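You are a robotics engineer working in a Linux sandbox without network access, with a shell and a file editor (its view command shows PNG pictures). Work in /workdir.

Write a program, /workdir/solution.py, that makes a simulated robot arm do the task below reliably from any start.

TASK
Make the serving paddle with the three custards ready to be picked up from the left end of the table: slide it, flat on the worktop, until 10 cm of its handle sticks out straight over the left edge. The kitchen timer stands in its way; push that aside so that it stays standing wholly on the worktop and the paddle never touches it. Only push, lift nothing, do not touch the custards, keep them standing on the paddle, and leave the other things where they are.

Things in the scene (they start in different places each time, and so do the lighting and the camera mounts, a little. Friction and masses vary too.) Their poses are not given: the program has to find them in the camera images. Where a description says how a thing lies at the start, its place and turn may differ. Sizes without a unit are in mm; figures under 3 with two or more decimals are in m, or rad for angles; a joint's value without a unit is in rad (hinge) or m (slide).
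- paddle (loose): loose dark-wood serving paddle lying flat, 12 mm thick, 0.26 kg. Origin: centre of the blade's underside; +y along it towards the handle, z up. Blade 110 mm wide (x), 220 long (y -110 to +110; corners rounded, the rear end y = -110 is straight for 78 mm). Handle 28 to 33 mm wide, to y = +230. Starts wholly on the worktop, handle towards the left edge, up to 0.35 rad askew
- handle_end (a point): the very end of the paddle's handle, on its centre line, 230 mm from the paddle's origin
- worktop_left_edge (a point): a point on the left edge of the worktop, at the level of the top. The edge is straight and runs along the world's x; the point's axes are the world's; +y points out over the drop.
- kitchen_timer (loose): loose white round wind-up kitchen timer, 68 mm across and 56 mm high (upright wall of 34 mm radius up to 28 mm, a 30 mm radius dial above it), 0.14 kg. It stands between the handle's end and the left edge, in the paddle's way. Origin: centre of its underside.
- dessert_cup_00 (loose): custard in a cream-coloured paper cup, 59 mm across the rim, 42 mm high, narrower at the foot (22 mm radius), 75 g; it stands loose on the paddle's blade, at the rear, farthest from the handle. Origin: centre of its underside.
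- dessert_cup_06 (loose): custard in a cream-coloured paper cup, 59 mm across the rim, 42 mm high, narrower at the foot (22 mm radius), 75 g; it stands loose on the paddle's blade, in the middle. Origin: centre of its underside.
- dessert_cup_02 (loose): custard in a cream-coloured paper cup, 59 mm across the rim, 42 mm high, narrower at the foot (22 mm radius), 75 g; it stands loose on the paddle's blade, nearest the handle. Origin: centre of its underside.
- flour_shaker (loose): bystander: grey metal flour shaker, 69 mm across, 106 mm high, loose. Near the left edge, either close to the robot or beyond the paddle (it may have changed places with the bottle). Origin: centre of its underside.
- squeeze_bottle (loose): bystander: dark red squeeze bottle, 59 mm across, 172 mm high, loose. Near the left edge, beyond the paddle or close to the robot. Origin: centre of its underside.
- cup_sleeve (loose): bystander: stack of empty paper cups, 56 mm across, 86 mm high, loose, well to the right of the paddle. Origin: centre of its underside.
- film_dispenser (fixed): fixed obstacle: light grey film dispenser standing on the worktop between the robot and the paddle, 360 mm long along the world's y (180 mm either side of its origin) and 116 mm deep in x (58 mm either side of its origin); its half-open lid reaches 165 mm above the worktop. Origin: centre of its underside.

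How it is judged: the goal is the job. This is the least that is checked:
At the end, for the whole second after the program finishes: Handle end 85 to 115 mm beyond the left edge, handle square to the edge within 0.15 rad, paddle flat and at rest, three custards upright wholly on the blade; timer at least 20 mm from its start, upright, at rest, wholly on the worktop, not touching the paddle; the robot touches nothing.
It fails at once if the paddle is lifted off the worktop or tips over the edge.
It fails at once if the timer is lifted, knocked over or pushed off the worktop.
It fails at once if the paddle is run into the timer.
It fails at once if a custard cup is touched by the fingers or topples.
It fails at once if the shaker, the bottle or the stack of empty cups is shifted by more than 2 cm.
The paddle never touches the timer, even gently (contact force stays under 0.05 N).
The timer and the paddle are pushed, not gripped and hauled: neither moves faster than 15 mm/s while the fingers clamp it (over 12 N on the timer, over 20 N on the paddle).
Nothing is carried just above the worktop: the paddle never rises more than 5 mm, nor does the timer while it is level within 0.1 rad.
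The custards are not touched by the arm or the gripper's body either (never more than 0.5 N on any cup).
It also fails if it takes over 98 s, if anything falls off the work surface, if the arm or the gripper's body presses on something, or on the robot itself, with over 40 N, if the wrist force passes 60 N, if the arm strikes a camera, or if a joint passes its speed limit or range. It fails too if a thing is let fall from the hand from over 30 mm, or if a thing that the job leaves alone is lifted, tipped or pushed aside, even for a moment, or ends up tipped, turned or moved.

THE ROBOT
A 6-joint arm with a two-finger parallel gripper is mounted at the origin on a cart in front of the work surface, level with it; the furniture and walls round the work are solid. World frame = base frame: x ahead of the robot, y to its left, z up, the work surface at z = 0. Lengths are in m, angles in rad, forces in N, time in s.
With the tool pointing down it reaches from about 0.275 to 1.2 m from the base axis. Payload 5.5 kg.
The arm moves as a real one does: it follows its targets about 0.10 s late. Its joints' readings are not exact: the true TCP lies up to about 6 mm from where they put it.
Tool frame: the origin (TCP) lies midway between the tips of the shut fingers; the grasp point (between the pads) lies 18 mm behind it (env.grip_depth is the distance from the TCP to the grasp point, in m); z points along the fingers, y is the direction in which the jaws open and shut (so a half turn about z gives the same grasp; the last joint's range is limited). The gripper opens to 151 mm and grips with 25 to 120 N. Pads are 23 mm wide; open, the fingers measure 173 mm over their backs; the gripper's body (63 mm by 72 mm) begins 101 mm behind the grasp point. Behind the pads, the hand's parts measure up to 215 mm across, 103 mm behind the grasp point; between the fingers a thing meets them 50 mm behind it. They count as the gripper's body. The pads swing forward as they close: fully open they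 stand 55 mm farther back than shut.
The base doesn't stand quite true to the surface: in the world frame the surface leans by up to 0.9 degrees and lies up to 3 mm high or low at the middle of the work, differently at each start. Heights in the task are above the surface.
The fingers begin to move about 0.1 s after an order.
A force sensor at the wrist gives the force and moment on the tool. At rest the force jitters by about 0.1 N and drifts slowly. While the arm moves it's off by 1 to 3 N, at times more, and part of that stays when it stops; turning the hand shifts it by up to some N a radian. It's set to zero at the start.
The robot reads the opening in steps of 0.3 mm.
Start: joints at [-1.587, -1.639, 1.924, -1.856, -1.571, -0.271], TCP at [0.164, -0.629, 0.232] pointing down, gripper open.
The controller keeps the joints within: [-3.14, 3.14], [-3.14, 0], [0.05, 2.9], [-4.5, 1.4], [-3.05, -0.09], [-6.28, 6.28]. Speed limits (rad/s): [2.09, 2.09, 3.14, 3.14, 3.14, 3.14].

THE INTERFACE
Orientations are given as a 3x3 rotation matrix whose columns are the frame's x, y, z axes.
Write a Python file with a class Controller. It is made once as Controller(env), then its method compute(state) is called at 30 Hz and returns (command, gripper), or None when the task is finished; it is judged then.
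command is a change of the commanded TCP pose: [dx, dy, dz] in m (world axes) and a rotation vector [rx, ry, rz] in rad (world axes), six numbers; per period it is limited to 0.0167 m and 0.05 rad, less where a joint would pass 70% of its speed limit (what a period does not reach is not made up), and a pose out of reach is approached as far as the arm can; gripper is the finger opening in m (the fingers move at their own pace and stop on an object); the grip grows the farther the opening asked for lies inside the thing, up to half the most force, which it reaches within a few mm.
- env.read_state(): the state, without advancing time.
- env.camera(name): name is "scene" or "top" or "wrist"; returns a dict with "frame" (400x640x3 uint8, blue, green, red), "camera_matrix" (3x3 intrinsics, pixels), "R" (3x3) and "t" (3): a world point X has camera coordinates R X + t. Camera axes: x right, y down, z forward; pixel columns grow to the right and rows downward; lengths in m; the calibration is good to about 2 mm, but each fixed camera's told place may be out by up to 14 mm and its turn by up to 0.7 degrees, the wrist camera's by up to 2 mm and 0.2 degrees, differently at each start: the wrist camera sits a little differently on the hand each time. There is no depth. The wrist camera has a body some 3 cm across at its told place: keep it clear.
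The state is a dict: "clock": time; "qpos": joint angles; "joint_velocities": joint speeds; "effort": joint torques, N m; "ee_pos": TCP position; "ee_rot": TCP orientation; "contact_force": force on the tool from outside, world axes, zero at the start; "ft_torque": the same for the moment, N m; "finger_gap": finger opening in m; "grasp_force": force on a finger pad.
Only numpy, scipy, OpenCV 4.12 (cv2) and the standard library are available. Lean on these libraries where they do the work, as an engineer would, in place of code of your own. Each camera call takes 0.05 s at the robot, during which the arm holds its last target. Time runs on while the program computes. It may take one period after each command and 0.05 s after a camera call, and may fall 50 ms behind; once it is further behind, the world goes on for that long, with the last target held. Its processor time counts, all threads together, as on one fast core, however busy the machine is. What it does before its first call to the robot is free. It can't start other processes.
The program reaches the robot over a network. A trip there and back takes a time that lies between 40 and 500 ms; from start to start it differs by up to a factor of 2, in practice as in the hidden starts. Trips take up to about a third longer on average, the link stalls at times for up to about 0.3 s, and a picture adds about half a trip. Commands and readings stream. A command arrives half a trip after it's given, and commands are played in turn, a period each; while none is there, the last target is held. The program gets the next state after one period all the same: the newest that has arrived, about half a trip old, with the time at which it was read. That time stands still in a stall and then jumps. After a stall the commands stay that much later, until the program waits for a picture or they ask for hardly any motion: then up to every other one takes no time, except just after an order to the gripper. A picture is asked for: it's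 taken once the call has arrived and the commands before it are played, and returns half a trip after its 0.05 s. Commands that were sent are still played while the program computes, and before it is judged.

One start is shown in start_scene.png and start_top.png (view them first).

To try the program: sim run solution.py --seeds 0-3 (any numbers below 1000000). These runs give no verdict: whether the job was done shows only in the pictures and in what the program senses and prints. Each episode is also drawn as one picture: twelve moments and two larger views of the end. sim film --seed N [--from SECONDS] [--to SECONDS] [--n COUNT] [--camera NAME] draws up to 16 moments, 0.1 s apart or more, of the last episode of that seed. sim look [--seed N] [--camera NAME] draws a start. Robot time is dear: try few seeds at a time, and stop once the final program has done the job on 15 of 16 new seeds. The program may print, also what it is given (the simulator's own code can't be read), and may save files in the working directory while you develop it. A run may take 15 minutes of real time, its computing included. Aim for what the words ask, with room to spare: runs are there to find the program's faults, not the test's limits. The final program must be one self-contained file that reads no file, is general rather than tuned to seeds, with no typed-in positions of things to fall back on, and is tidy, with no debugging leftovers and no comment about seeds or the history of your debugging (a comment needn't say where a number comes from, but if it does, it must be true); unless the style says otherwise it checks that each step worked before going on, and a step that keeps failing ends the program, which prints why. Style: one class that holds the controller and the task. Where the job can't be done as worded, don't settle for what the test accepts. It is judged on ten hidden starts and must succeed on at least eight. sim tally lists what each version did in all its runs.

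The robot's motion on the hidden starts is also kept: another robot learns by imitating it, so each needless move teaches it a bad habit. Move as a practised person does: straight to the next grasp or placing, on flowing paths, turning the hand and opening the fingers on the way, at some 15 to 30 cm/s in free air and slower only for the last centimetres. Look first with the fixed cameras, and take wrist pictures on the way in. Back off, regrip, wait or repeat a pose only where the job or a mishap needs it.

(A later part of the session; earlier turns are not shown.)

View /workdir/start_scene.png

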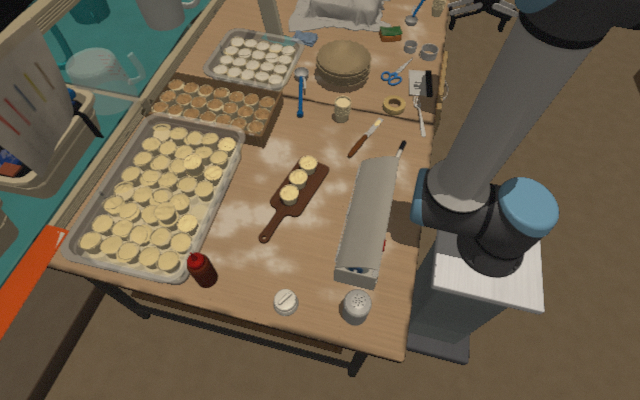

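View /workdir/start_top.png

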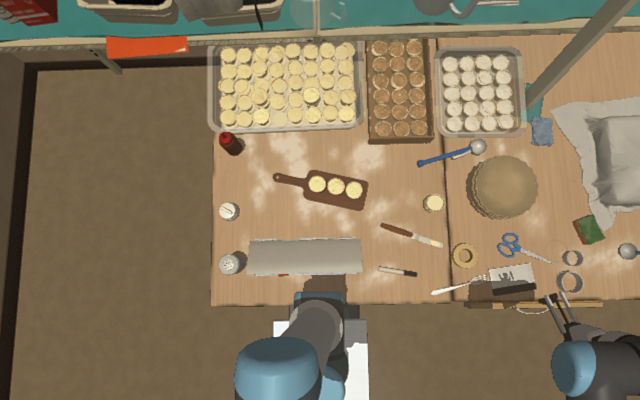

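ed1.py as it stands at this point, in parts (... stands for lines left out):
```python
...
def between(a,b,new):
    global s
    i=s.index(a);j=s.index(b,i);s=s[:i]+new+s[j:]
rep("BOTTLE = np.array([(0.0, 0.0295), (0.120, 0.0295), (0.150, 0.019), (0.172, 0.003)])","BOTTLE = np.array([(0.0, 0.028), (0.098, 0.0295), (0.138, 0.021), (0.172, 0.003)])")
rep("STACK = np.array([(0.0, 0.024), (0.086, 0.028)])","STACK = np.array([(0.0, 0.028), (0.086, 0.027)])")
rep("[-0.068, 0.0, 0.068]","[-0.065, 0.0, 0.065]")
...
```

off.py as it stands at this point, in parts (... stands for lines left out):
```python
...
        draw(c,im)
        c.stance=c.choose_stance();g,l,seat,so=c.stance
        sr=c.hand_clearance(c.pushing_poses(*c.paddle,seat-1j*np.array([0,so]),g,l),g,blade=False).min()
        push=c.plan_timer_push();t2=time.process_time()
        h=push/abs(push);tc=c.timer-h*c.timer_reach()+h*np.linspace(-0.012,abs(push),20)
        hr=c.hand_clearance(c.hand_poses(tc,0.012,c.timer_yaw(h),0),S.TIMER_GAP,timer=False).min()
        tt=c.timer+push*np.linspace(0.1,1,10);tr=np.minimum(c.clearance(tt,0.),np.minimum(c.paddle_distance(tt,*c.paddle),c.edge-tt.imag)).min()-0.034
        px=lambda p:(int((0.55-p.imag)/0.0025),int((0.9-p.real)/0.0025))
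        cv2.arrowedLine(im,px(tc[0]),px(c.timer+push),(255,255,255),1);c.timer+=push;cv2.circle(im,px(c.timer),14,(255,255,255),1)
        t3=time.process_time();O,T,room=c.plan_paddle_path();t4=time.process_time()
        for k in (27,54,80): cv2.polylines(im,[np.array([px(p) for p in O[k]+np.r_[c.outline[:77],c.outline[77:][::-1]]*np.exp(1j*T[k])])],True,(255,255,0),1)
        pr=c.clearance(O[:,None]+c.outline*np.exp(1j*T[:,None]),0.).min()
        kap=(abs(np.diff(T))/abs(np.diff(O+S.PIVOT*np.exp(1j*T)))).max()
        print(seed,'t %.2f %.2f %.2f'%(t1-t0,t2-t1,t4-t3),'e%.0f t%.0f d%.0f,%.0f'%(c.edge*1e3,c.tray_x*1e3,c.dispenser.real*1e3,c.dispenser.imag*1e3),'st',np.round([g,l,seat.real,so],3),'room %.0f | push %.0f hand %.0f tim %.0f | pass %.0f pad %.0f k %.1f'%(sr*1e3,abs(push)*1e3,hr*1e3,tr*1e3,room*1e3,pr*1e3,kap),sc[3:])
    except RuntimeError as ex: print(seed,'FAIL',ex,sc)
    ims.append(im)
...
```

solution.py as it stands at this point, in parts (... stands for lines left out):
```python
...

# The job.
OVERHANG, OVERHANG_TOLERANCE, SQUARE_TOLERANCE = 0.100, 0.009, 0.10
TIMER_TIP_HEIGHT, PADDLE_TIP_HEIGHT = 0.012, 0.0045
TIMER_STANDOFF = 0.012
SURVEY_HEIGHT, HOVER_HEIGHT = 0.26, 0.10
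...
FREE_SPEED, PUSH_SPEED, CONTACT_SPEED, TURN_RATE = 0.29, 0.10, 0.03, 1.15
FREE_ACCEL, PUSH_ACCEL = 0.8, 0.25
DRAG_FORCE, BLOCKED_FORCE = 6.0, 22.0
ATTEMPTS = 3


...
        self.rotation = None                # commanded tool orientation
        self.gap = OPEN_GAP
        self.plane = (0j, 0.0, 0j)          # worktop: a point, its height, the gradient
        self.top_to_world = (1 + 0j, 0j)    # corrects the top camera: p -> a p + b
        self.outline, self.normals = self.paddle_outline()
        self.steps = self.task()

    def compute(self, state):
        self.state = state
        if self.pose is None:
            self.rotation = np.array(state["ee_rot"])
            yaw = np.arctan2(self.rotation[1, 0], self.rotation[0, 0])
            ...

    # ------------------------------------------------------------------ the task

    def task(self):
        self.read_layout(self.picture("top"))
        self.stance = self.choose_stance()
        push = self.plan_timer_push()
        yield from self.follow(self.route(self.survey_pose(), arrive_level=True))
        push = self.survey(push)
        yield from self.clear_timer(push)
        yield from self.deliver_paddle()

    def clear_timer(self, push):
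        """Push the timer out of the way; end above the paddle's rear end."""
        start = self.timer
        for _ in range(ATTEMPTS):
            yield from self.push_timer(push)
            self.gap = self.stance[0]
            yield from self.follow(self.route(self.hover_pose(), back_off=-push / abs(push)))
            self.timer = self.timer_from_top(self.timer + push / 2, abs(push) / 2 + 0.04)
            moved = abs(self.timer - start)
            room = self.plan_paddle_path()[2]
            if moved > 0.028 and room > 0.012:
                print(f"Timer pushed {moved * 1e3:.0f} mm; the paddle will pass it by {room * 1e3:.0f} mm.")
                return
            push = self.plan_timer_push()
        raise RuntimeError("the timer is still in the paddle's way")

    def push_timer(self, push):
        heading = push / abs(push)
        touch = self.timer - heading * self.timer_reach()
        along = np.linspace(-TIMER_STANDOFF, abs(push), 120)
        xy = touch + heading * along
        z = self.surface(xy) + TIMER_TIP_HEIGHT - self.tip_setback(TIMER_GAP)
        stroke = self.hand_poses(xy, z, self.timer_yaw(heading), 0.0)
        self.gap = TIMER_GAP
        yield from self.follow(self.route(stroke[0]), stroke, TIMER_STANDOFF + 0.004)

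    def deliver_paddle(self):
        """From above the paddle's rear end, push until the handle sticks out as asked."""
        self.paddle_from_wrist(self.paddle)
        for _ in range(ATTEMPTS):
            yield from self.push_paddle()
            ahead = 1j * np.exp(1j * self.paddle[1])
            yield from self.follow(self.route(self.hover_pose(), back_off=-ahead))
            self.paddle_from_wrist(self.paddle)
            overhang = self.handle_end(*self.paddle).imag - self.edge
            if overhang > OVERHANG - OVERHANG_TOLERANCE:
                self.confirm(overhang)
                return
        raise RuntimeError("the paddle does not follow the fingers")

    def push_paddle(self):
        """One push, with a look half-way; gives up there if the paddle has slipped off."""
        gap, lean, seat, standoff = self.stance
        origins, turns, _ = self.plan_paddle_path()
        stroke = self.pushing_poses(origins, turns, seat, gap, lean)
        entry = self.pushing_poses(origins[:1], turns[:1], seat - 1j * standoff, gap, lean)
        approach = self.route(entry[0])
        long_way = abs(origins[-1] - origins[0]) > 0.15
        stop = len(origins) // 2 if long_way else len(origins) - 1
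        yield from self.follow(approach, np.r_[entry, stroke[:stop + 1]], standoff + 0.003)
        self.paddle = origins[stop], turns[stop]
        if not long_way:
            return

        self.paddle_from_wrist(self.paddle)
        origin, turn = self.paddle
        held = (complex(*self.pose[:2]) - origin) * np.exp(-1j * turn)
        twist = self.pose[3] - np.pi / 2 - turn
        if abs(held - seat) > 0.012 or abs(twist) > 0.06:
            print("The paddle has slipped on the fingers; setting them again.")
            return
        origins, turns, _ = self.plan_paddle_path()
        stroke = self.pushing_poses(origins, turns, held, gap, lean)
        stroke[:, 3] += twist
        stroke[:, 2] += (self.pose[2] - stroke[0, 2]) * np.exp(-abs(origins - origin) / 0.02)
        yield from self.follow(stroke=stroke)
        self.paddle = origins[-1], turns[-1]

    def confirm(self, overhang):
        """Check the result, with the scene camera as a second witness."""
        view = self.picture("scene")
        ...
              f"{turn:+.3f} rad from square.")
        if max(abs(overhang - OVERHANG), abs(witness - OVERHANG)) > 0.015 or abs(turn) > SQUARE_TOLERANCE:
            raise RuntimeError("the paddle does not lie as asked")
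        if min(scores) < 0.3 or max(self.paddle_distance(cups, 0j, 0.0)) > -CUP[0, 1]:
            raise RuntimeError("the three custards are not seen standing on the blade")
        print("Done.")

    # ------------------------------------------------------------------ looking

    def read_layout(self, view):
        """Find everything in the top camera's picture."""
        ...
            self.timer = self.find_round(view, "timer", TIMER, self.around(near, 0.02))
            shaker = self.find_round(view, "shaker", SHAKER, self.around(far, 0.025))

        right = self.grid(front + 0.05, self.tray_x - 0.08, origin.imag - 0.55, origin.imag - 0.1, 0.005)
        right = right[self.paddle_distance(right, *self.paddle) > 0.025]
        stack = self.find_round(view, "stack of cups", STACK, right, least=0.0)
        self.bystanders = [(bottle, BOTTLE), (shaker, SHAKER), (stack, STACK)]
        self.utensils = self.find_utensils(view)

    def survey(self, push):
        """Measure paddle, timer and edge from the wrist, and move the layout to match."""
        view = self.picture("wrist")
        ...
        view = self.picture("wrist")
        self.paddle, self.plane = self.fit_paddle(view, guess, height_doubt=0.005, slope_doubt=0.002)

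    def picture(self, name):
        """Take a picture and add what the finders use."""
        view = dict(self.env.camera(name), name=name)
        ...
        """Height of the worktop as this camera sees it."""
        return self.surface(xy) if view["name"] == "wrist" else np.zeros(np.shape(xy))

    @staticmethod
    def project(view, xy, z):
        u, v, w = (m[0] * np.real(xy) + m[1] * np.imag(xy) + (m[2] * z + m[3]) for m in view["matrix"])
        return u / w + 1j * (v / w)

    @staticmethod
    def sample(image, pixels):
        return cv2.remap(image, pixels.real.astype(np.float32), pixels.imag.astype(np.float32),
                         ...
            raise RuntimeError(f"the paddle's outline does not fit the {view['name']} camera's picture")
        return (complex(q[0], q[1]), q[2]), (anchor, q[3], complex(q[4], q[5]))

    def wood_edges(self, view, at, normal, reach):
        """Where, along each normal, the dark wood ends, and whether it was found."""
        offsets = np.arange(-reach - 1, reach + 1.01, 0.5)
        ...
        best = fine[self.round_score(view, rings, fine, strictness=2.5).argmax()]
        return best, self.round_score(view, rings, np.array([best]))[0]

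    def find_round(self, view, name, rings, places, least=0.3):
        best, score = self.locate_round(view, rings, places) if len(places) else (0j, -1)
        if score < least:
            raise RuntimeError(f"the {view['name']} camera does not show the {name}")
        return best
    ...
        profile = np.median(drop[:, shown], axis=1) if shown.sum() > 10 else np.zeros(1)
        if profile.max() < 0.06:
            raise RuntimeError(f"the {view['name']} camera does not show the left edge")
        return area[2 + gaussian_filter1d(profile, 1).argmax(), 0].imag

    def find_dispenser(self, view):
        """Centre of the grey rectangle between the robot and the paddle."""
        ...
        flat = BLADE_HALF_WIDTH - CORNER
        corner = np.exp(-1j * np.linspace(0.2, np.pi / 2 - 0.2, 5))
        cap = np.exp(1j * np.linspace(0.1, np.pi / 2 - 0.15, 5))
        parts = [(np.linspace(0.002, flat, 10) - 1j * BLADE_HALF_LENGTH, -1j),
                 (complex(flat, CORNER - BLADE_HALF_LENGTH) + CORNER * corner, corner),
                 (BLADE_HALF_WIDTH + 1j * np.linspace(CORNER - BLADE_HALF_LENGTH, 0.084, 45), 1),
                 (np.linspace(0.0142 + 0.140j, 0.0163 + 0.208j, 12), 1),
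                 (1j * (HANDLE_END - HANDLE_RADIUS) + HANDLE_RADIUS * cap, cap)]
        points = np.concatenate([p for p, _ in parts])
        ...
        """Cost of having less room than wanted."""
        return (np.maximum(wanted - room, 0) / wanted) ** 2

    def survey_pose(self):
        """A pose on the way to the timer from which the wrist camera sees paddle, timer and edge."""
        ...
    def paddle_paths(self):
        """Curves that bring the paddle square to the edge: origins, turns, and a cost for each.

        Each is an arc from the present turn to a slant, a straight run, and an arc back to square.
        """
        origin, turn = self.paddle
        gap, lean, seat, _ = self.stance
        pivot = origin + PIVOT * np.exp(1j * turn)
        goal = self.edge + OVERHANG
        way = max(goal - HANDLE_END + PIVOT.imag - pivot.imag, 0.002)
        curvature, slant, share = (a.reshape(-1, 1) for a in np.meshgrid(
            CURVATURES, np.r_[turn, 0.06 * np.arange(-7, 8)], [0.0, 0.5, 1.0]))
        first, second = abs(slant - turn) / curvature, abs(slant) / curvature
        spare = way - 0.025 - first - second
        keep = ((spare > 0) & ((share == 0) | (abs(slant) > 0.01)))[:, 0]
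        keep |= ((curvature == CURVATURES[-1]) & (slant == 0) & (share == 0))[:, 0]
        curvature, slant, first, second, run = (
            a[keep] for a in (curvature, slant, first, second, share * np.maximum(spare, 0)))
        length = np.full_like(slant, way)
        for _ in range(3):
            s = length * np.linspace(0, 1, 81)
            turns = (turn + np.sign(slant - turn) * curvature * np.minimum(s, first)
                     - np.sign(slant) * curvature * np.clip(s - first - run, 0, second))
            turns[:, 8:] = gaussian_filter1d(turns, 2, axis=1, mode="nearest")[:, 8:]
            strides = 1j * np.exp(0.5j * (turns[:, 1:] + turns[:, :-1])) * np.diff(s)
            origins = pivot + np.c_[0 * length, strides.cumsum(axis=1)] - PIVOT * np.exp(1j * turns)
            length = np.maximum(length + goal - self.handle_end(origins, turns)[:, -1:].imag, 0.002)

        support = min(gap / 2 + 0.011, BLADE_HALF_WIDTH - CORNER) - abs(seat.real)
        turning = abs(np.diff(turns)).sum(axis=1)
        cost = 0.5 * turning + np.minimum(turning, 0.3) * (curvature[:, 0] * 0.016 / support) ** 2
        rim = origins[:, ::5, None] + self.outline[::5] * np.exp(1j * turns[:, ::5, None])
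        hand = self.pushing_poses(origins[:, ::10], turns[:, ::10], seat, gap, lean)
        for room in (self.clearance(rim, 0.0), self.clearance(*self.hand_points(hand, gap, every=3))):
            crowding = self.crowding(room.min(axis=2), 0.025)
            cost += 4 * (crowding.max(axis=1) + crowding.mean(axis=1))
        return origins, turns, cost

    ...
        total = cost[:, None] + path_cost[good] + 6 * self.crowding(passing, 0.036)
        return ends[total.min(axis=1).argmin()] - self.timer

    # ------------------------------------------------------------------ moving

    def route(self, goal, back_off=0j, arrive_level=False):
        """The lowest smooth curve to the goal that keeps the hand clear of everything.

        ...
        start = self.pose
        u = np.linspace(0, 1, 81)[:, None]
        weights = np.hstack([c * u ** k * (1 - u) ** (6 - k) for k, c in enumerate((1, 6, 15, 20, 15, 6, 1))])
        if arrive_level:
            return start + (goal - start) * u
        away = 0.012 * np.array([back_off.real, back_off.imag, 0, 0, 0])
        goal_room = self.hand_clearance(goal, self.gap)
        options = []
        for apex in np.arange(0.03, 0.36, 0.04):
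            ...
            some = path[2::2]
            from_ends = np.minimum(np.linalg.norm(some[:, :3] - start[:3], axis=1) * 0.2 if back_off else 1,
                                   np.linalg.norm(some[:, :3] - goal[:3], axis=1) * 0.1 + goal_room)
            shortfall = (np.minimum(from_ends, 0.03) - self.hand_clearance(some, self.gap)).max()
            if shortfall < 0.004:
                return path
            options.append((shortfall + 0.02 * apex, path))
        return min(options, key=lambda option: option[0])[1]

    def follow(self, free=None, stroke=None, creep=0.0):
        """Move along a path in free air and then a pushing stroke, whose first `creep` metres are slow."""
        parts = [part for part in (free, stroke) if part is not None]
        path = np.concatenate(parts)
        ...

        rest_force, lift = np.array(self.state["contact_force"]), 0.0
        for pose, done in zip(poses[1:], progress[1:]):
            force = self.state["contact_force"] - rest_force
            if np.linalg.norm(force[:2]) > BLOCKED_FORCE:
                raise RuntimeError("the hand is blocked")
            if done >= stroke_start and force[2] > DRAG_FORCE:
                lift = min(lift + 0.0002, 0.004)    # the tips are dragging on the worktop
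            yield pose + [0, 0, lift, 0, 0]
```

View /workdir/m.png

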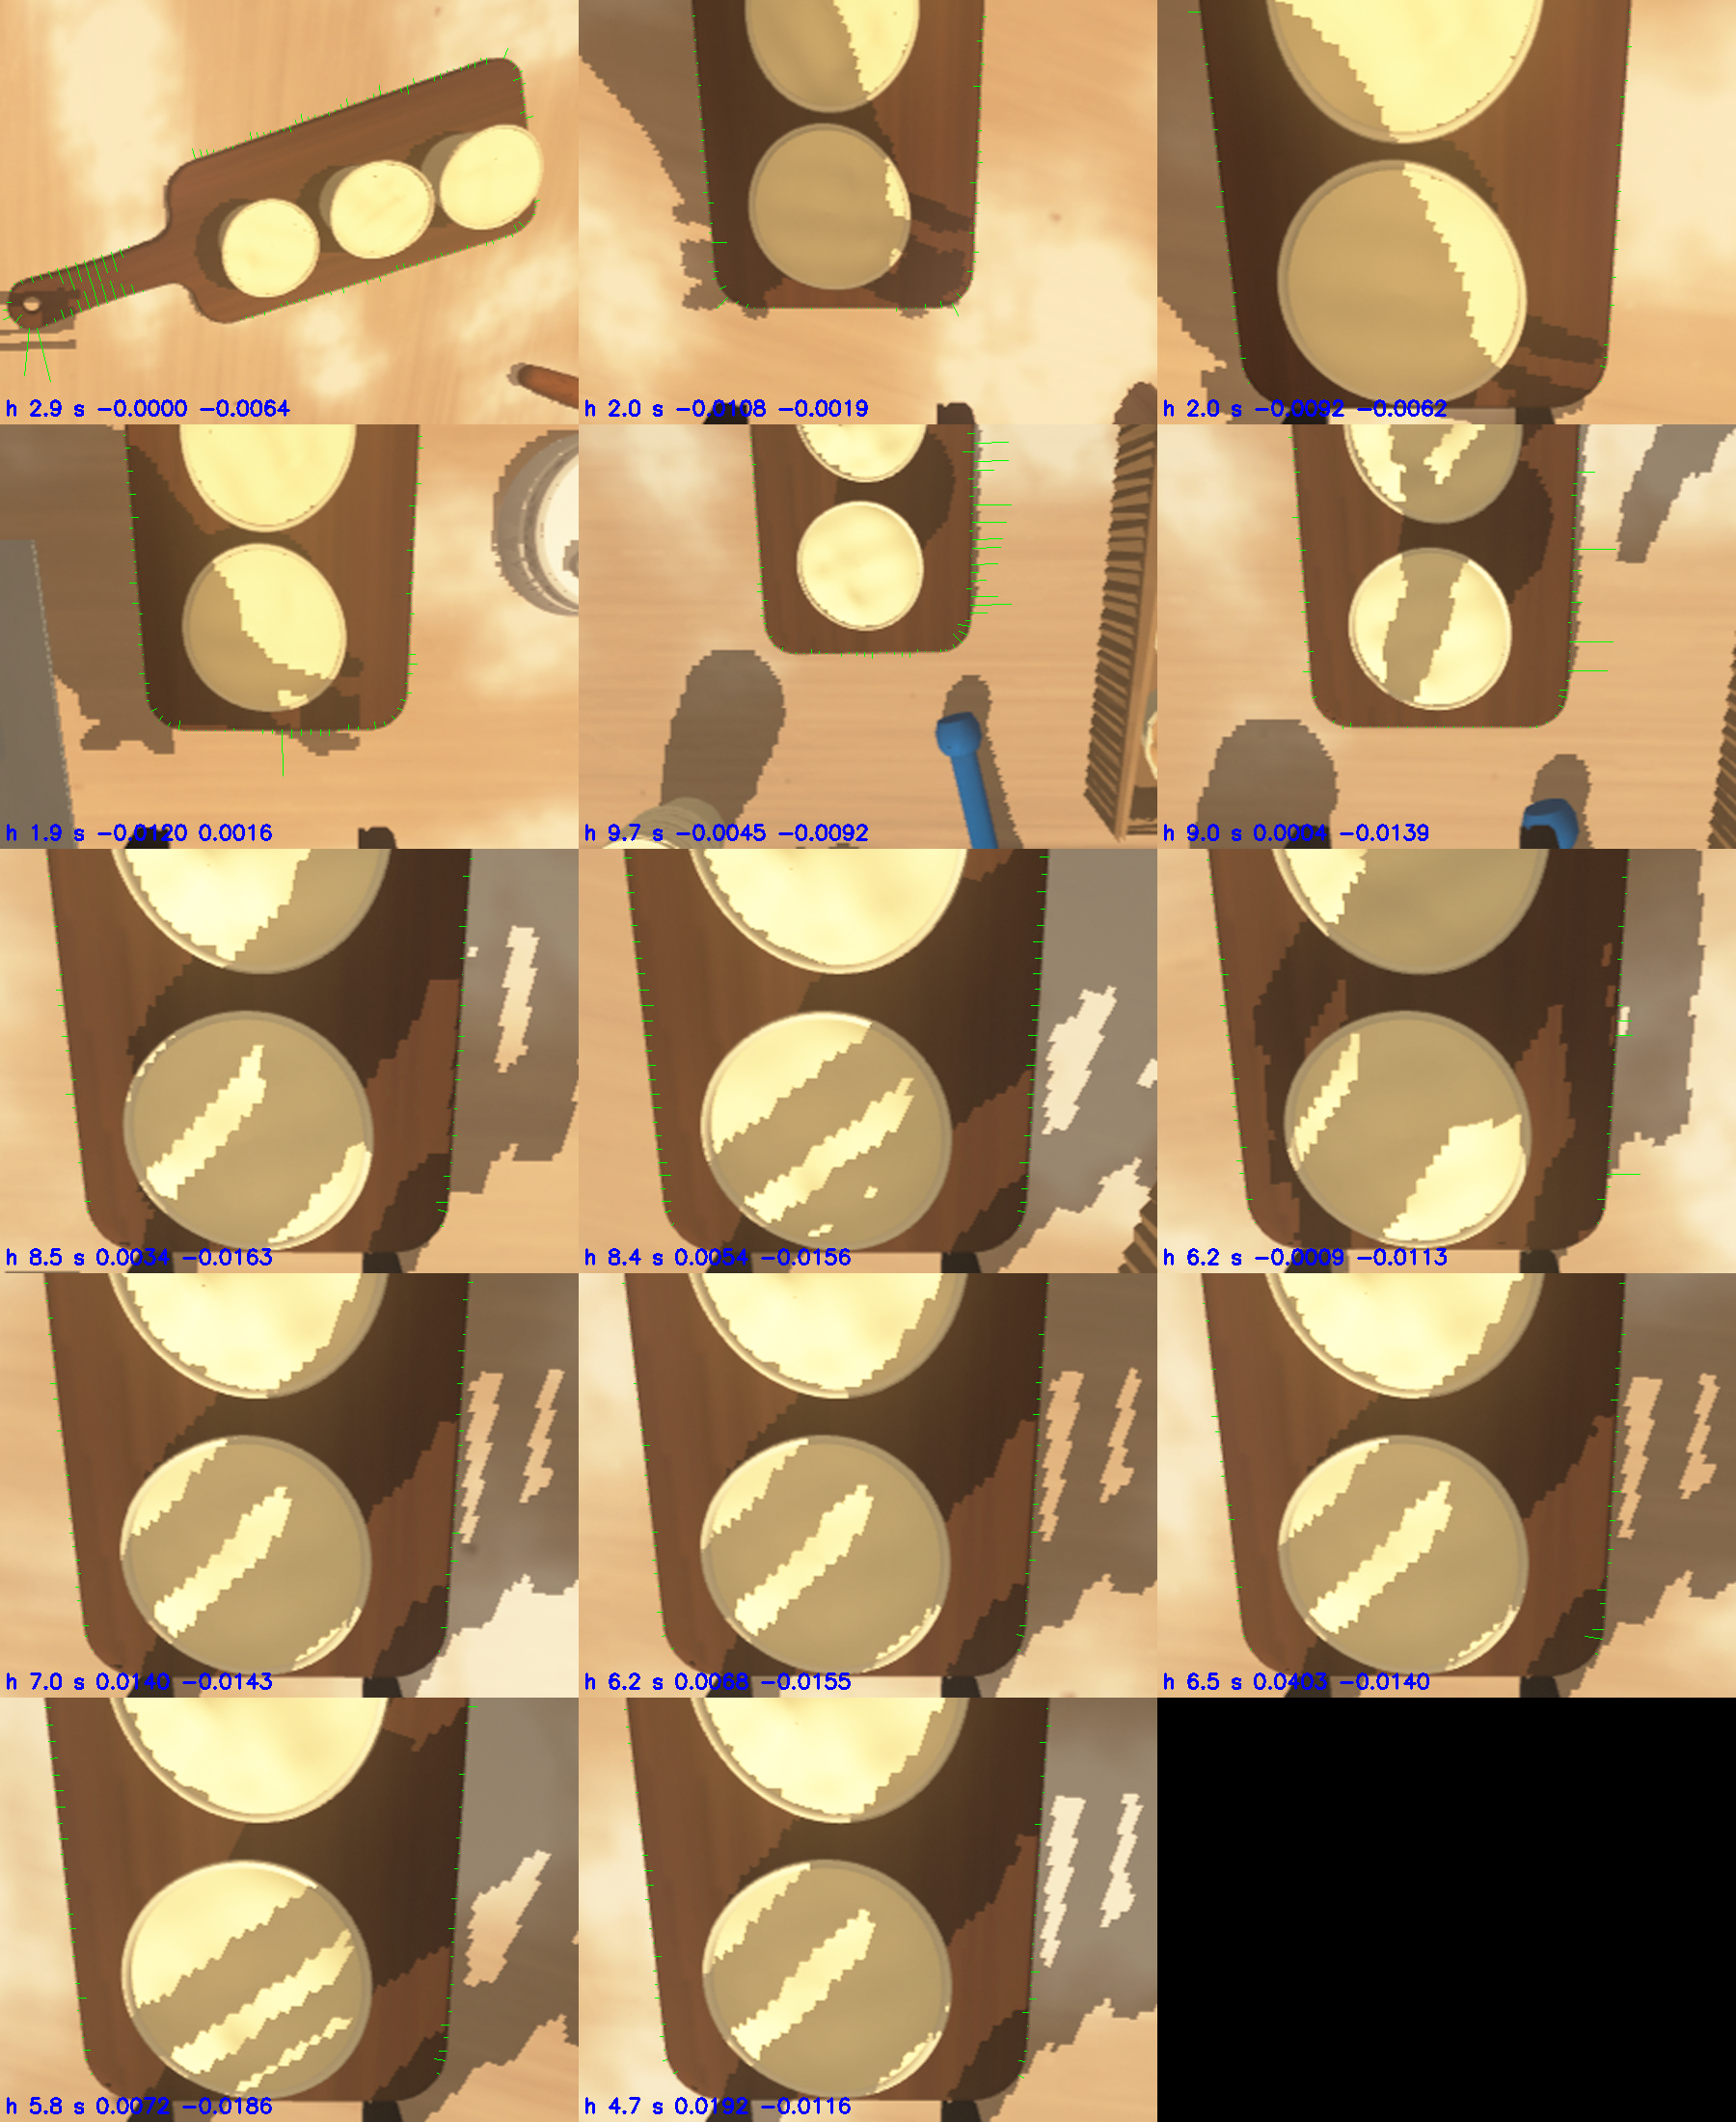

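```bash
cd /workdir; cat > ed5.py <<'E'
exec(open('ed1.py').read().split('rep("BOTTLE')[0])
between("TIMER_TIP_HEIGHT, PADDLE","ATTEMPTS =",'''TIMER_TIP_HEIGHT, PADDLE_TIP_HEIGHT = 0.012, 0.005
TIMER_STANDOFFS = np.array([0.012, 0.007])
SURVEY_HEIGHT, HOVER_HEIGHT = 0.26, 0.10
PIVOT = 0.08j           # the point of the paddle that is steered along the path
CURVATURES = np.array([0.5, 1.0, 2.0, 3.0, 4.5, 6.0])    # 1/m
DRIFTS = np.array([-0.18, -0.09, 0.0, 0.09, 0.18])       # rad between its axis and its travel
FREE_SPEED, PUSH_SPEED, CONTACT_SPEED, TURN_RATE = 0.29, 0.10, 0.03, 1.15
FREE_ACCEL, PUSH_ACCEL = 0.8, 0.3
DRAG_FORCE, BLOCKED_FORCE = 8.0, 22.0
''')
rep("""        self.top_to_world = (1 + 0j, 0j)    # corrects the top camera: p -> a p + b
        self.outline, self.normals = self.paddle_outline()
""","""        self.outline, self.normals = self.paddle_outline()
        self.paddle = self.cups = self.timer = self.edge = None
        self.bystanders = self.dispenser = self.tray_x = self.utensils = None
        self.timer_in_scene = None          # the timer's place as the scene camera has it
        self.stance = None                  # how the fingers stand behind the paddle
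""")
between("    def task(self)","    def push_paddle",'''    def task(self):
        self.read_layout(self.picture("top"))
        self.timer_in_scene = self.find_round(self.picture("scene"), "timer", TIMER, self.around(self.timer, 0.052))
        self.stance = self.choose_stance()
        push, standoff = self.plan_timer_push()
        yield from self.follow(np.array([self.pose, self.survey_pose()]))
        self.survey()
        yield from self.clear_timer(push, standoff)
        yield from self.deliver_paddle()

    def clear_timer(self, push, standoff):
        """Push the timer out of the way; end above the paddle's rear end."""
        start = self.timer
        for _ in range(ATTEMPTS):
            before, heading = self.timer, push / abs(push)
            xy = before + heading * (np.linspace(-standoff, abs(push), 60) - self.timer_reach())
            stroke = self.timer_poses(xy, heading)
            yield from self.follow(self.route(stroke[0], TIMER_GAP), stroke, standoff + 0.004, TIMER_GAP)
            self.timer = before + push
            yield from self.withdraw(heading)

            seen = self.find_round(self.picture("scene"), "timer", TIMER,
                                   self.around(self.timer_in_scene + push / 2, abs(push) / 2 + 0.02))
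            self.timer, self.timer_in_scene = before + seen - self.timer_in_scene, seen
            moved, room = abs(self.timer - start), self.plan_paddle_path()[2]
            if moved > 0.028 and room > 0.012:
                print(f"Timer pushed {moved * 1e3:.0f} mm; the paddle will pass it by {room * 1e3:.0f} mm.")
                return
            push, standoff = self.plan_timer_push()
        raise RuntimeError("the timer is still in the paddle's way")

    def withdraw(self, heading):
        """Leave a thing that was pushed along `heading`, for the hover behind the paddle."""
        gap = self.stance[0]
        yield from self.follow(self.route(self.hover_pose(), gap, back_off=-heading), gap=gap)

    def deliver_paddle(self):
        """From above the paddle's rear end, push until the handle sticks out as asked."""
        surveyed = self.paddle[0]
        self.paddle_from_wrist()
        self.move_layout(1, self.paddle[0] - surveyed)    # the wrist camera's error turns with the hand
        for _ in range(ATTEMPTS):
            if abs(self.env.read_state()["finger_gap"] - self.gap) > 0.004:
                raise RuntimeError("the fingers did not reach their opening")
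            yield from self.push_paddle()
            yield from self.withdraw(1j * np.exp(1j * self.paddle[1]))
            self.paddle_from_wrist()
            overhang = self.handle_end(*self.paddle).imag - self.edge
            if overhang > OVERHANG - OVERHANG_TOLERANCE:
                self.confirm(overhang)
                return
        raise RuntimeError("the paddle does not follow the fingers")

''')
between("    def push_paddle","    def confirm",'''    def push_paddle(self):
        """One push.  A long one has a look half-way, and ends there if the paddle has slipped."""
        gap, lean, seat, standoff = self.stance
        origins, turns, _ = self.plan_paddle_path()
        long_way = abs(origins[-1] - origins[0]) > 0.27
        if long_way:
            origins, turns = origins[:len(origins) // 2], turns[:len(turns) // 2]
        entry = self.pushing_poses(*self.paddle, seat - 1j * standoff, gap, lean)
        stroke = np.r_[[entry], self.pushing_poses(origins, turns, seat, gap, lean)]
        yield from self.follow(self.route(entry, gap), stroke, standoff + 0.003)
        self.paddle = origins[-1], turns[-1]
        if not long_way:
            return

        self.paddle_from_wrist()
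        origin, turn = self.paddle
        held = (complex(*self.pose[:2]) - origin) * np.exp(-1j * turn)
        twist = self.pose[3] - np.pi / 2 - turn
        if abs(held - seat) > 0.012 or abs(twist) > 0.06:
            print("The paddle has slipped on the fingers; setting them again.")
            return
        origins, turns, _ = self.plan_paddle_path()
        stroke = self.pushing_poses(origins, turns, held, gap, lean)
        stroke[:, 3] += twist
        stroke[:, 2] += (self.pose[2] - stroke[0, 2]) * np.exp(-abs(origins - origin) / 0.02)
        yield from self.follow(stroke=stroke)
        self.paddle = origins[-1], turns[-1]

''')
rep('''            raise RuntimeError("the three custards are not seen standing on the blade")
''','''            raise RuntimeError("the three custards are not seen standing on the blade")
        timer = self.find_round(view, "timer", TIMER, self.around(self.timer_in_scene, 0.02))
        if abs(timer - self.timer_in_scene) > 0.006:
            raise RuntimeError("the timer has moved since it was pushed aside")
''')
rep("right = self.grid(front + 0.05, self.tray_x - 0.08, origin.imag - 0.55, origin.imag - 0.1, 0.005)","right = self.grid(front, self.tray_x - 0.1, self.edge - 0.9, origin.imag - 0.1, 0.005)")
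rep("right, least=0.0)","right)")
rep("places, least=0.3):","places):")
rep("if score < least:","if score < LEAST_SCORE:")
rep("min(scores) < 0.3","min(scores) < LEAST_SCORE")
rep("ATTEMPTS = 3","LEAST_SCORE = 0.35      # of a round thing's silhouette, to count as seen\nATTEMPTS = 3")
between("    def survey(self","    def picture",'''    def survey(self):
        """Measure paddle, timer and edge from the wrist, and move the layout to match."""
        view = self.picture("wrist")
        origin, turn = self.paddle
        guess = self.match_paddle(view, origin, 0.05 + 0.05j, [turn])
        self.paddle, self.plane = self.fit_paddle(view, guess, height_doubt=0.01, slope_doubt=0.01)
        timer = self.find_round(view, "timer", TIMER, self.around(self.timer + self.paddle[0] - origin, 0.024))
        scale = (timer - self.paddle[0]) / (self.timer - origin)
        self.move_layout(scale, timer - scale * self.timer)
        self.edge = self.find_edge(view, timer.real, self.edge - 0.02, self.edge + 0.02)

    def move_layout(self, scale, shift):
        """Map everything but the paddle by p -> scale * p + shift."""
        self.edge = (scale * complex(self.timer.real, self.edge) + shift).imag
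        self.tray_x = (scale * complex(self.tray_x, self.dispenser.imag) + shift).real
        self.timer, self.dispenser, self.utensils = (
            scale * p + shift for p in (self.timer, self.dispenser, self.utensils))
        self.bystanders = [(scale * centre + shift, rings) for centre, rings in self.bystanders]

    def paddle_from_wrist(self):
        view = self.picture("wrist")
        self.paddle, self.plane = self.fit_paddle(view, self.paddle, height_doubt=0.004, slope_doubt=0.004)

''')
between("        q = prior\n","    def wood_edges",'''        def residuals(q, edge, normal, weights):
            return np.r_[weights * ((pixels(q) - edge) * np.conj(normal)).real, (q - prior) / doubt]

        q = prior
        for reach in (0.014, 0.007, 0.003, 0.0, 0.0):
            at = pixels(q)
            normal = pixels(q, 0.001) - at
            normal /= abs(normal)
            reach /= self.pixel_size(view)
            edge, found = self.wood_edges(view, at, normal, 2.5 + reach)
            if found.sum() < 25:
                raise RuntimeError(f"the {view['name']} camera does not show the paddle")
            for _ in range(2):
                miss = ((pixels(q) - edge) * np.conj(normal)).real
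                weights = found / 0.25 / np.hypot(1, miss / (0.3 + reach / 4))
                q = least_squares(residuals, q, args=(edge, normal, weights), method="lm", x_scale=doubt).x
        if np.mean(abs(miss[found]) < 1) < 0.6:
            raise RuntimeError(f"the paddle's outline does not fit the {view['name']} camera's picture")
        return (complex(q[0], q[1]), q[2]), (anchor, q[3], complex(q[4], q[5]))

''')
rep('''        return area[2 + gaussian_filter1d(profile, 1).argmax(), 0].imag
''','''        profile = gaussian_filter1d(profile, 1)
        if view["name"] == "scene":    # this camera also sees the table's frame beyond the edge
            profile[(profile > 0.5 * profile.max()).argmax() + 5:] = 0
        return area[2 + profile.argmax(), 0].imag
''')
rep("(np.linspace(0.0142 + 0.140j, 0.0163 + 0.208j, 12), 1),","(np.interp(neck, [0.175, 0.208], [0.014, 0.0163]) + 1j * neck, 1),")
rep("        parts = [(np.linspace(0.002","        neck = np.linspace(0.140, 0.208, 12)\n        parts = [(np.linspace(0.002")
between("        Each is an arc from","        rim = origins[:, ::5",'''        Each is an arc from the present turn to a slant, a straight run, and an arc back to
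        square, with a little sideways drift where that helps.
        """
        origin, turn = self.paddle
        gap, lean, seat, _ = self.stance
        pivot = origin + PIVOT * np.exp(1j * turn)
        goal = self.edge + OVERHANG
        way = max(goal - HANDLE_END + PIVOT.imag - pivot.imag, 0.002)
        curvature, slant, share, drift = (a.ravel() for a in np.meshgrid(
            CURVATURES, np.r_[turn, 0.08 * np.arange(-5, 6)], [0, 1], DRIFTS))
        first, second = abs(slant - turn) / curvature, abs(slant) / curvature
        spare = way - 0.025 - first - second
        # Turning and drifting move the push off centre; it has to stay between the fingers.
        support = min(gap / 2 + 0.011, BLADE_HALF_WIDTH - CORNER) - abs(seat.real)
        strain = (0.003 * curvature + abs(seat.imag * drift)) / support
        keep = (spare > 0) & (strain < 0.8) & ((share == 0) | (slant != 0))
        if not keep.any():
            keep = (slant == 0) & (share == 0) & (drift == 0) & (curvature == curvature[strain < 0.8].max())
        curvature, slant, drift, first, second, run = (
            a[keep, None] for a in (curvature, slant, drift, first, second, share * np.maximum(spare, 0)))
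        length = np.full_like(slant, way)
        for _ in range(3):
            s = length * np.linspace(0, 1, 61)
            turns = (turn + np.sign(slant - turn) * curvature * np.minimum(s, first)
                     - np.sign(slant) * curvature * np.clip(s - first - run, 0, second))
            turns = gaussian_filter1d(turns, 1.5, axis=1, mode="nearest")
            turns += (turn - turns[:, :1]) * np.exp(-s / 0.01)
            strides = 1j * np.exp(1j * (drift + (turns[:, 1:] + turns[:, :-1]) / 2)) * np.diff(s)
            origins = pivot + np.c_[0 * length, strides.cumsum(axis=1)] - PIVOT * np.exp(1j * turns)
            length = np.maximum(length + goal - self.handle_end(origins, turns)[:, -1:].imag, 0.002)

        cost = 0.8 * abs(np.diff(turns)).sum(axis=1) + 1.5 * strain[keep] ** 2
''')
rep("origins[:, ::5, None] + self.outline[::5] * np.exp(1j * turns[:, ::5, None])","origins[:, ::4, None] + self.outline[::6] * np.exp(1j * turns[:, ::4, None])")
rep("origins[:, ::10], turns[:, ::10]","origins[:, ::8], turns[:, ::8]")
between("    @staticmethod\n    def timer_yaw","    # ------------------------------------------------------------------ moving",'''    def timer_poses(self, xy, heading):
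        """Of the two hand turns that push this way, the one nearer to that for the paddle is used."""
        yaw = (np.angle(heading) + np.pi / 4) % np.pi - np.pi / 4
        return self.hand_poses(xy, self.surface(xy) + TIMER_TIP_HEIGHT - self.tip_setback(TIMER_GAP), yaw, 0.0)

    def plan_timer_push(self):
        """A short, safe, straight push that leaves the paddle a good way out; and the standoff for it."""
        headings = np.exp(2j * np.pi * np.arange(48) / 48)[:, None]
        along = np.arange(0.01, 0.21, 0.0125)
        timers = self.timer + headings * along

        def hand_room(distances):
            poses = self.timer_poses(self.timer + headings * (distances - self.timer_reach()), headings)
            return self.hand_clearance(poses, TIMER_GAP, timer=False)

        entry = hand_room(-TIMER_STANDOFFS)
        close = (entry[:, :1] < 0.013) & (entry[:, 1:] > entry[:, :1] + 0.002)
        hand = np.minimum(np.where(close, entry[:, 1:], entry[:, :1]), np.minimum.accumulate(hand_room(along), axis=1))
        room = np.minimum.reduce([self.clearance(timers, 0.0), self.paddle_distance(timers, *self.paddle),
                                  self.edge - timers.imag]) - TIMER_RADIUS
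        least_room = np.minimum.accumulate(room, axis=1)
        cost = (3 * along + 0.2 * close + 6 * self.crowding(hand, 0.022)
                + 4 * self.crowding(least_room, 0.020) + 1.5 * self.crowding(room, 0.040))
        usable = (along > 0.04) & (hand > 0.003) & (least_room > 0.004)
        if not usable.any():
            raise RuntimeError("there is no room to push the timer")
        origins, turns, path_cost = self.paddle_paths()
        good = np.argsort(path_cost)[:100]
        passing = self.passing_room(timers[usable], origins[good, ::5], turns[good, ::5])
        total = path_cost[good] + 6 * self.crowding(passing, 0.036) + 0.6 * self.crowding(passing, 0.15)
        i, j = np.argwhere(usable)[(cost[usable] + total.min(axis=1)).argmin()]
        return timers[i, j] - self.timer, TIMER_STANDOFFS[int(close[i, 0])]

''')
rep("back_off=0j, arrive_level=False):","gap, back_off=0j):")
rep('''        if arrive_level:
            return start + (goal - start) * u
''','')
rep("self.hand_clearance(goal, self.gap)","self.hand_clearance(goal, gap)")
rep('''            shortfall = (np.minimum(from_ends, 0.03) - self.hand_clearance(some, self.gap)).max()
''','''            room = self.hand_clearance(some, gap)
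            room[:16] = self.hand_clearance(some[:16], self.gap)    # the fingers change on the way
            shortfall = (np.minimum(from_ends, 0.03) - room).max()
''')
rep('''creep=0.0):
        """Move along a path in free air and then a pushing stroke, whose first `creep` metres are slow."""''','''creep=0.0, gap=None):
        """Move along a path in free air and then a pushing stroke, whose first `creep` metres are slow.

        The fingers go to `gap` on the way: at once if they close, half-way if they open.
        """''')
between("            force = self.state","            yield pose +",'''            if gap is not None and (gap < self.gap or done > knots[len(free) - 1] / 2):
                self.gap = gap
            force = self.state["contact_force"] - rest_force
            if np.linalg.norm(force[:2]) > BLOCKED_FORCE + max(force[2], 0) or force[2] > 2 * BLOCKED_FORCE:
                raise RuntimeError("the hand is blocked")
            if stroke is not None and done > stroke_start - 0.005 and force[2] > DRAG_FORCE:
                lift = min(lift + 0.0002, 0.003)    # the tips are dragging on the worktop
''')
open('solution.py','w').write(s)

s=open('mkdev.py').read()
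between("    def survey","    def compute",'''    def clear_timer(s,push,so):
        print('  stance',np.round(s.stance,3),'push',np.round(push,3),so,'timer',np.round(s.timer,3),'edge %.4f'%s.edge)
        goal=s.timer+push
        yield from super().clear_timer(push,so)
        print('  timer miss',np.round((s.timer-goal)*1e3,1))
''')
open('mkdev.py','w').write(s)
s=open('off.py').read()
rep("push=c.plan_timer_push()","push,tso=c.plan_timer_push()")
rep("np.linspace(-0.012,","np.linspace(-tso,")
rep("c.hand_poses(tc,0.012,c.timer_yaw(h),0)","c.timer_poses(tc,h)")
rep("(27,54,80)","(20,40,60)")
rep("kap),sc[3:])","kap),'dr %.2f'%(np.angle((O[-1]-O[-2])/1j)),tso,np.round(c.bystanders[2][0],2),sc[-1])")
open('off.py','w').write(s)
E
python3 ed5.py; cat > flag.py <<'E'
import re,numpy as np
S=[]
for l in open('/workdir/off.txt'):
    m=re.search(r'room (-?\d+) \| push (\d+) hand (-?\d+) tim (-?\d+) \| pass (-?\d+) pad (-?\d+) k ([\d.]+)',l)
    if not m: print(l,end='');continue
    r,p,h,t,pa,pd,k=map(float,m.groups());S.append(complex(l.split()[-2]))
    if r<10 or h<12 or t<14 or pa<25 or pd<18 or k>4.6: print(l,end='')
S=np.array(S);print(S.real.min(),S.real.max(),S.imag.min(),S.imag.max())
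E
OMP_NUM_THREADS=1 python3 off.py 0 120 > off.txt; python3 flag.py; python3 fv.py 0 1;  python3 off.py 12,35,36,0,60,63,66,70,84,96,101,110,117,14,21,4,9,11,13,18
```

View /workdir/m0.png

```text
3 t 0.15 0.08 0.03 e393 t810 d364,58 st [0.032 0.3   0.    0.005] room 6 | push 122 hand 22 tim 38 | pass 38 pad 30 k 0.5 dr 0.00 0.012 (0.56-0.38j) 0.89
4 t 0.12 0.07 0.04 e396 t812 d363,55 st [0.06  0.    0.    0.009] room 20 | push 60 hand 65 tim 28 | pass 60 pad 30 k 4.7 dr 0.00 0.012 (0.53-0.41j) 0.94
12 t 0.11 0.05 0.03 e395 t810 d361,57 st [0.06  0.    0.    0.009] room 21 | push 172 hand 7 tim 42 | pass 74 pad 23 k 3.1 dr 0.00 0.007 (0.55-0.36j) 0.87
36 t 0.15 0.06 0.04 e394 t810 d358,56 st [0.06  0.    0.    0.009] room 19 | push 60 hand 9 tim 25 | pass 111 pad 24 k 1.0 dr 0.09 0.012 (0.52-0.38j) 0.91
46 t 0.17 0.06 0.01 e395 t808 d365,57 st [0.046 0.3   0.014 0.005] room 6 | push 110 hand 29 tim 38 | pass 40 pad 21 k 0.5 dr 0.00 0.012 (0.56-0.41j) 0.85
55 t 0.13 0.07 0.04 e396 t810 d361,58 st [0.084 0.    0.    0.009] room 9 | push 60 hand 48 tim 23 | pass 65 pad 28 k 1.0 dr -0.00 0.012 (0.57-0.38j) 0.93
63 t 0.10 0.07 0.03 e389 t811 d362,60 st [0.06  0.    0.    0.009] room 21 | push 122 hand 27 tim 39 | pass 34 pad 25 k 4.7 dr 0.09 0.012 (0.62-0.35j) 0.77
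70 t 0.11 0.06 0.04 e388 t811 d356,56 st [0.06  0.    0.    0.009] room 22 | push 60 hand 17 tim 31 | pass 36 pad 17 k 2.0 dr -0.09 0.012 (0.57-0.41j) 0.78
72 t 0.10 0.07 0.03 e394 t813 d361,56 st [0.06  0.    0.    0.009] room 20 | push 148 hand 38 tim 37 | pass 32 pad 24 k 4.7 dr 0.00 0.012 (0.53-0.41j) 0.82
84 t 0.08 0.04 0.02 e392 t811 d362,57 st [0.06  0.    0.    0.009] room 22 | push 73 hand 11 tim 31 | pass 25 pad 59 k 3.0 dr 0.09 0.012 (0.56-0.36j) 0.78
92 t 0.13 0.06 0.01 e394 t809 d363,56 st [0.032 0.06  0.01  0.009] room 11 | push 73 hand 43 tim 38 | pass 36 pad 10 k 1.0 dr 0.00 0.012 (0.54-0.41j) 0.94
96 t 0.10 0.05 0.03 e396 t810 d364,55 st [0.06  0.    0.    0.009] room 21 | push 197 hand 11 tim 20 | pass 39 pad 22 k 0.4 dr 0.00 0.012 (0.59-0.42j) 0.87
101 t 0.13 0.03 0.01 e394 t812 d360,56 st [0.032 0.24  0.01  0.005] room 5 | push 97 hand 6 tim 22 | pass 36 pad 21 k 0.5 dr -0.00 0.012 (0.57-0.4j) 0.89
110 t 0.09 0.05 0.03 e385 t810 d367,62 st [0.06  0.    0.    0.009] room 22 | push 48 hand 6 tim 22 | pass 81 pad 47 k 0.1 dr -0.00 0.012 (0.63-0.38j) 0.85
0.48 0.63 -0.46 -0.35
12 t 0.16 0.05 0.03 e395 t810 d361,57 st [0.06  0.    0.    0.009] room 21 | push 172 hand 7 tim 42 | pass 74 pad 23 k 3.1 dr 0.00 0.007 (0.55-0.36j) 0.87
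35 t 0.13 0.06 0.04 e394 t812 d360,56 st [0.06  0.    0.    0.009] room 16 | push 73 hand 14 tim 30 | pass 32 pad 21 k 3.1 dr -0.09 0.012 (0.49-0.36j) 0.95
36 t 0.15 0.06 0.04 e394 t810 d358,56 st [0.06  0.    0.    0.009] room 19 | push 60 hand 9 tim 25 | pass 111 pad 24 k 1.0 dr 0.09 0.012 (0.52-0.38j) 0.91
0 t 0.13 0.08 0.04 e394 t812 d360,56 st [0.06  0.    0.    0.009] room 20 | push 110 hand 30 tim 41 | pass 90 pad 22 k 3.1 dr 0.00 0.012 (0.6-0.43j) 0.82
60 t 0.11 0.07 0.03 e388 t810 d361,56 st [0.06  0.    0.    0.009] room 20 | push 123 hand 22 tim 48 | pass 69 pad 19 k 3.1 dr -0.09 0.012 (0.56-0.4j) 0.9
63 t 0.09 0.07 0.04 e389 t811 d362,60 st [0.06  0.    0.    0.009] room 21 | push 122 hand 27 tim 39 | pass 34 pad 25 k 4.7 dr 0.09 0.012 (0.62-0.35j) 0.77
66 t 0.11 0.07 0.03 e394 t812 d363,59 st [0.06  0.    0.    0.009] room 21 | push 172 hand 30 tim 44 | pass 36 pad 19 k 3.1 dr 0.18 0.012 (0.55-0.4j) 0.89
70 t 0.12 0.06 0.04 e388 t811 d356,56 st [0.06  0.    0.    0.009] room 22 | push 60 hand 17 tim 31 | pass 36 pad 17 k 2.0 dr -0.09 0.012 (0.57-0.41j) 0.78
84 t 0.09 0.04 0.02 e392 t811 d362,57 st [0.06  0.    0.    0.009] room 22 | push 73 hand 11 tim 31 | pass 25 pad 59 k 3.0 dr 0.09 0.012 (0.56-0.36j) 0.78
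96 t 0.10 0.05 0.03 e396 t810 d364,55 st [0.06  0.    0.    0.009] room 21 | push 197 hand 11 tim 20 | pass 39 pad 22 k 0.4 dr 0.00 0.012 (0.59-0.42j) 0.87
101 t 0.13 0.03 0.01 e394 t812 d360,56 st [0.032 0.24  0.01  0.005] room 5 | push 97 hand 6 tim 22 | pass 36 pad 21 k 0.5 dr -0.00 0.012 (0.57-0.4j) 0.89
110 t 0.10 0.05 0.03 e385 t810 d367,62 st [0.06  0.    0.    0.009] room 22 | push 48 hand 6 tim 22 | pass 81 pad 47 k 0.1 dr -0.00 0.012 (0.63-0.38j) 0.85
117 t 0.12 0.07 0.04 e391 t812 d363,56 st [0.06  0.    0.    0.009] room 17 | push 47 hand 14 tim 30 | pass 28 pad 18 k 1.0 dr 0.00 0.012 (0.57-0.38j) 0.89
14 t 0.10 0.06 0.04 e397 t811 d362,59 st [0.06  0.    0.    0.009] room 18 | push 48 hand 24 tim 40 | pass 57 pad 20 k 3.1 dr -0.09 0.012 (0.52-0.4j) 0.85
21 t 0.12 0.08 0.04 e404 t821 d366,54 st [0.06  0.    0.    0.009] room 19 | push 160 hand 31 tim 41 | pass 86 pad 31 k 4.6 dr 0.00 0.012 (0.54-0.35j) 0.85
4 t 0.13 0.06 0.04 e396 t812 d363,55 st [0.06  0.    0.    0.009] room 20 | push 60 hand 65 tim 28 | pass 60 pad 30 k 4.7 dr 0.00 0.012 (0.53-0.41j) 0.94
9 t 0.14 0.09 0.04 e398 t810 d364,60 st [0.06  0.    0.    0.009] room 18 | push 122 hand 31 tim 44 | pass 58 pad 91 k 1.0 dr 0.00 0.012 (0.52-0.41j) 0.93
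11 t 0.16 0.05 0.04 e395 t809 d363,57 st [0.06  0.    0.    0.009] room 23 | push 47 hand 18 tim 34 | pass 32 pad 26 k 3.1 dr 0.01 0.012 (0.53-0.41j) 0.87
13 t 0.10 0.08 0.04 e392 t813 d364,57 st [0.06  0.    0.    0.009] room 22 | push 60 hand 50 tim 35 | pass 33 pad 24 k 2.1 dr 0.09 0.012 (0.52-0.46j) 0.85
18 t 0.12 0.05 0.03 e393 t812 d360,58 st [0.06  0.    0.    0.009] room 18 | push 47 hand 24 tim 39 | pass 83 pad 34 k 2.1 dr 0.00 0.012 (0.58-0.39j) 0.86
```

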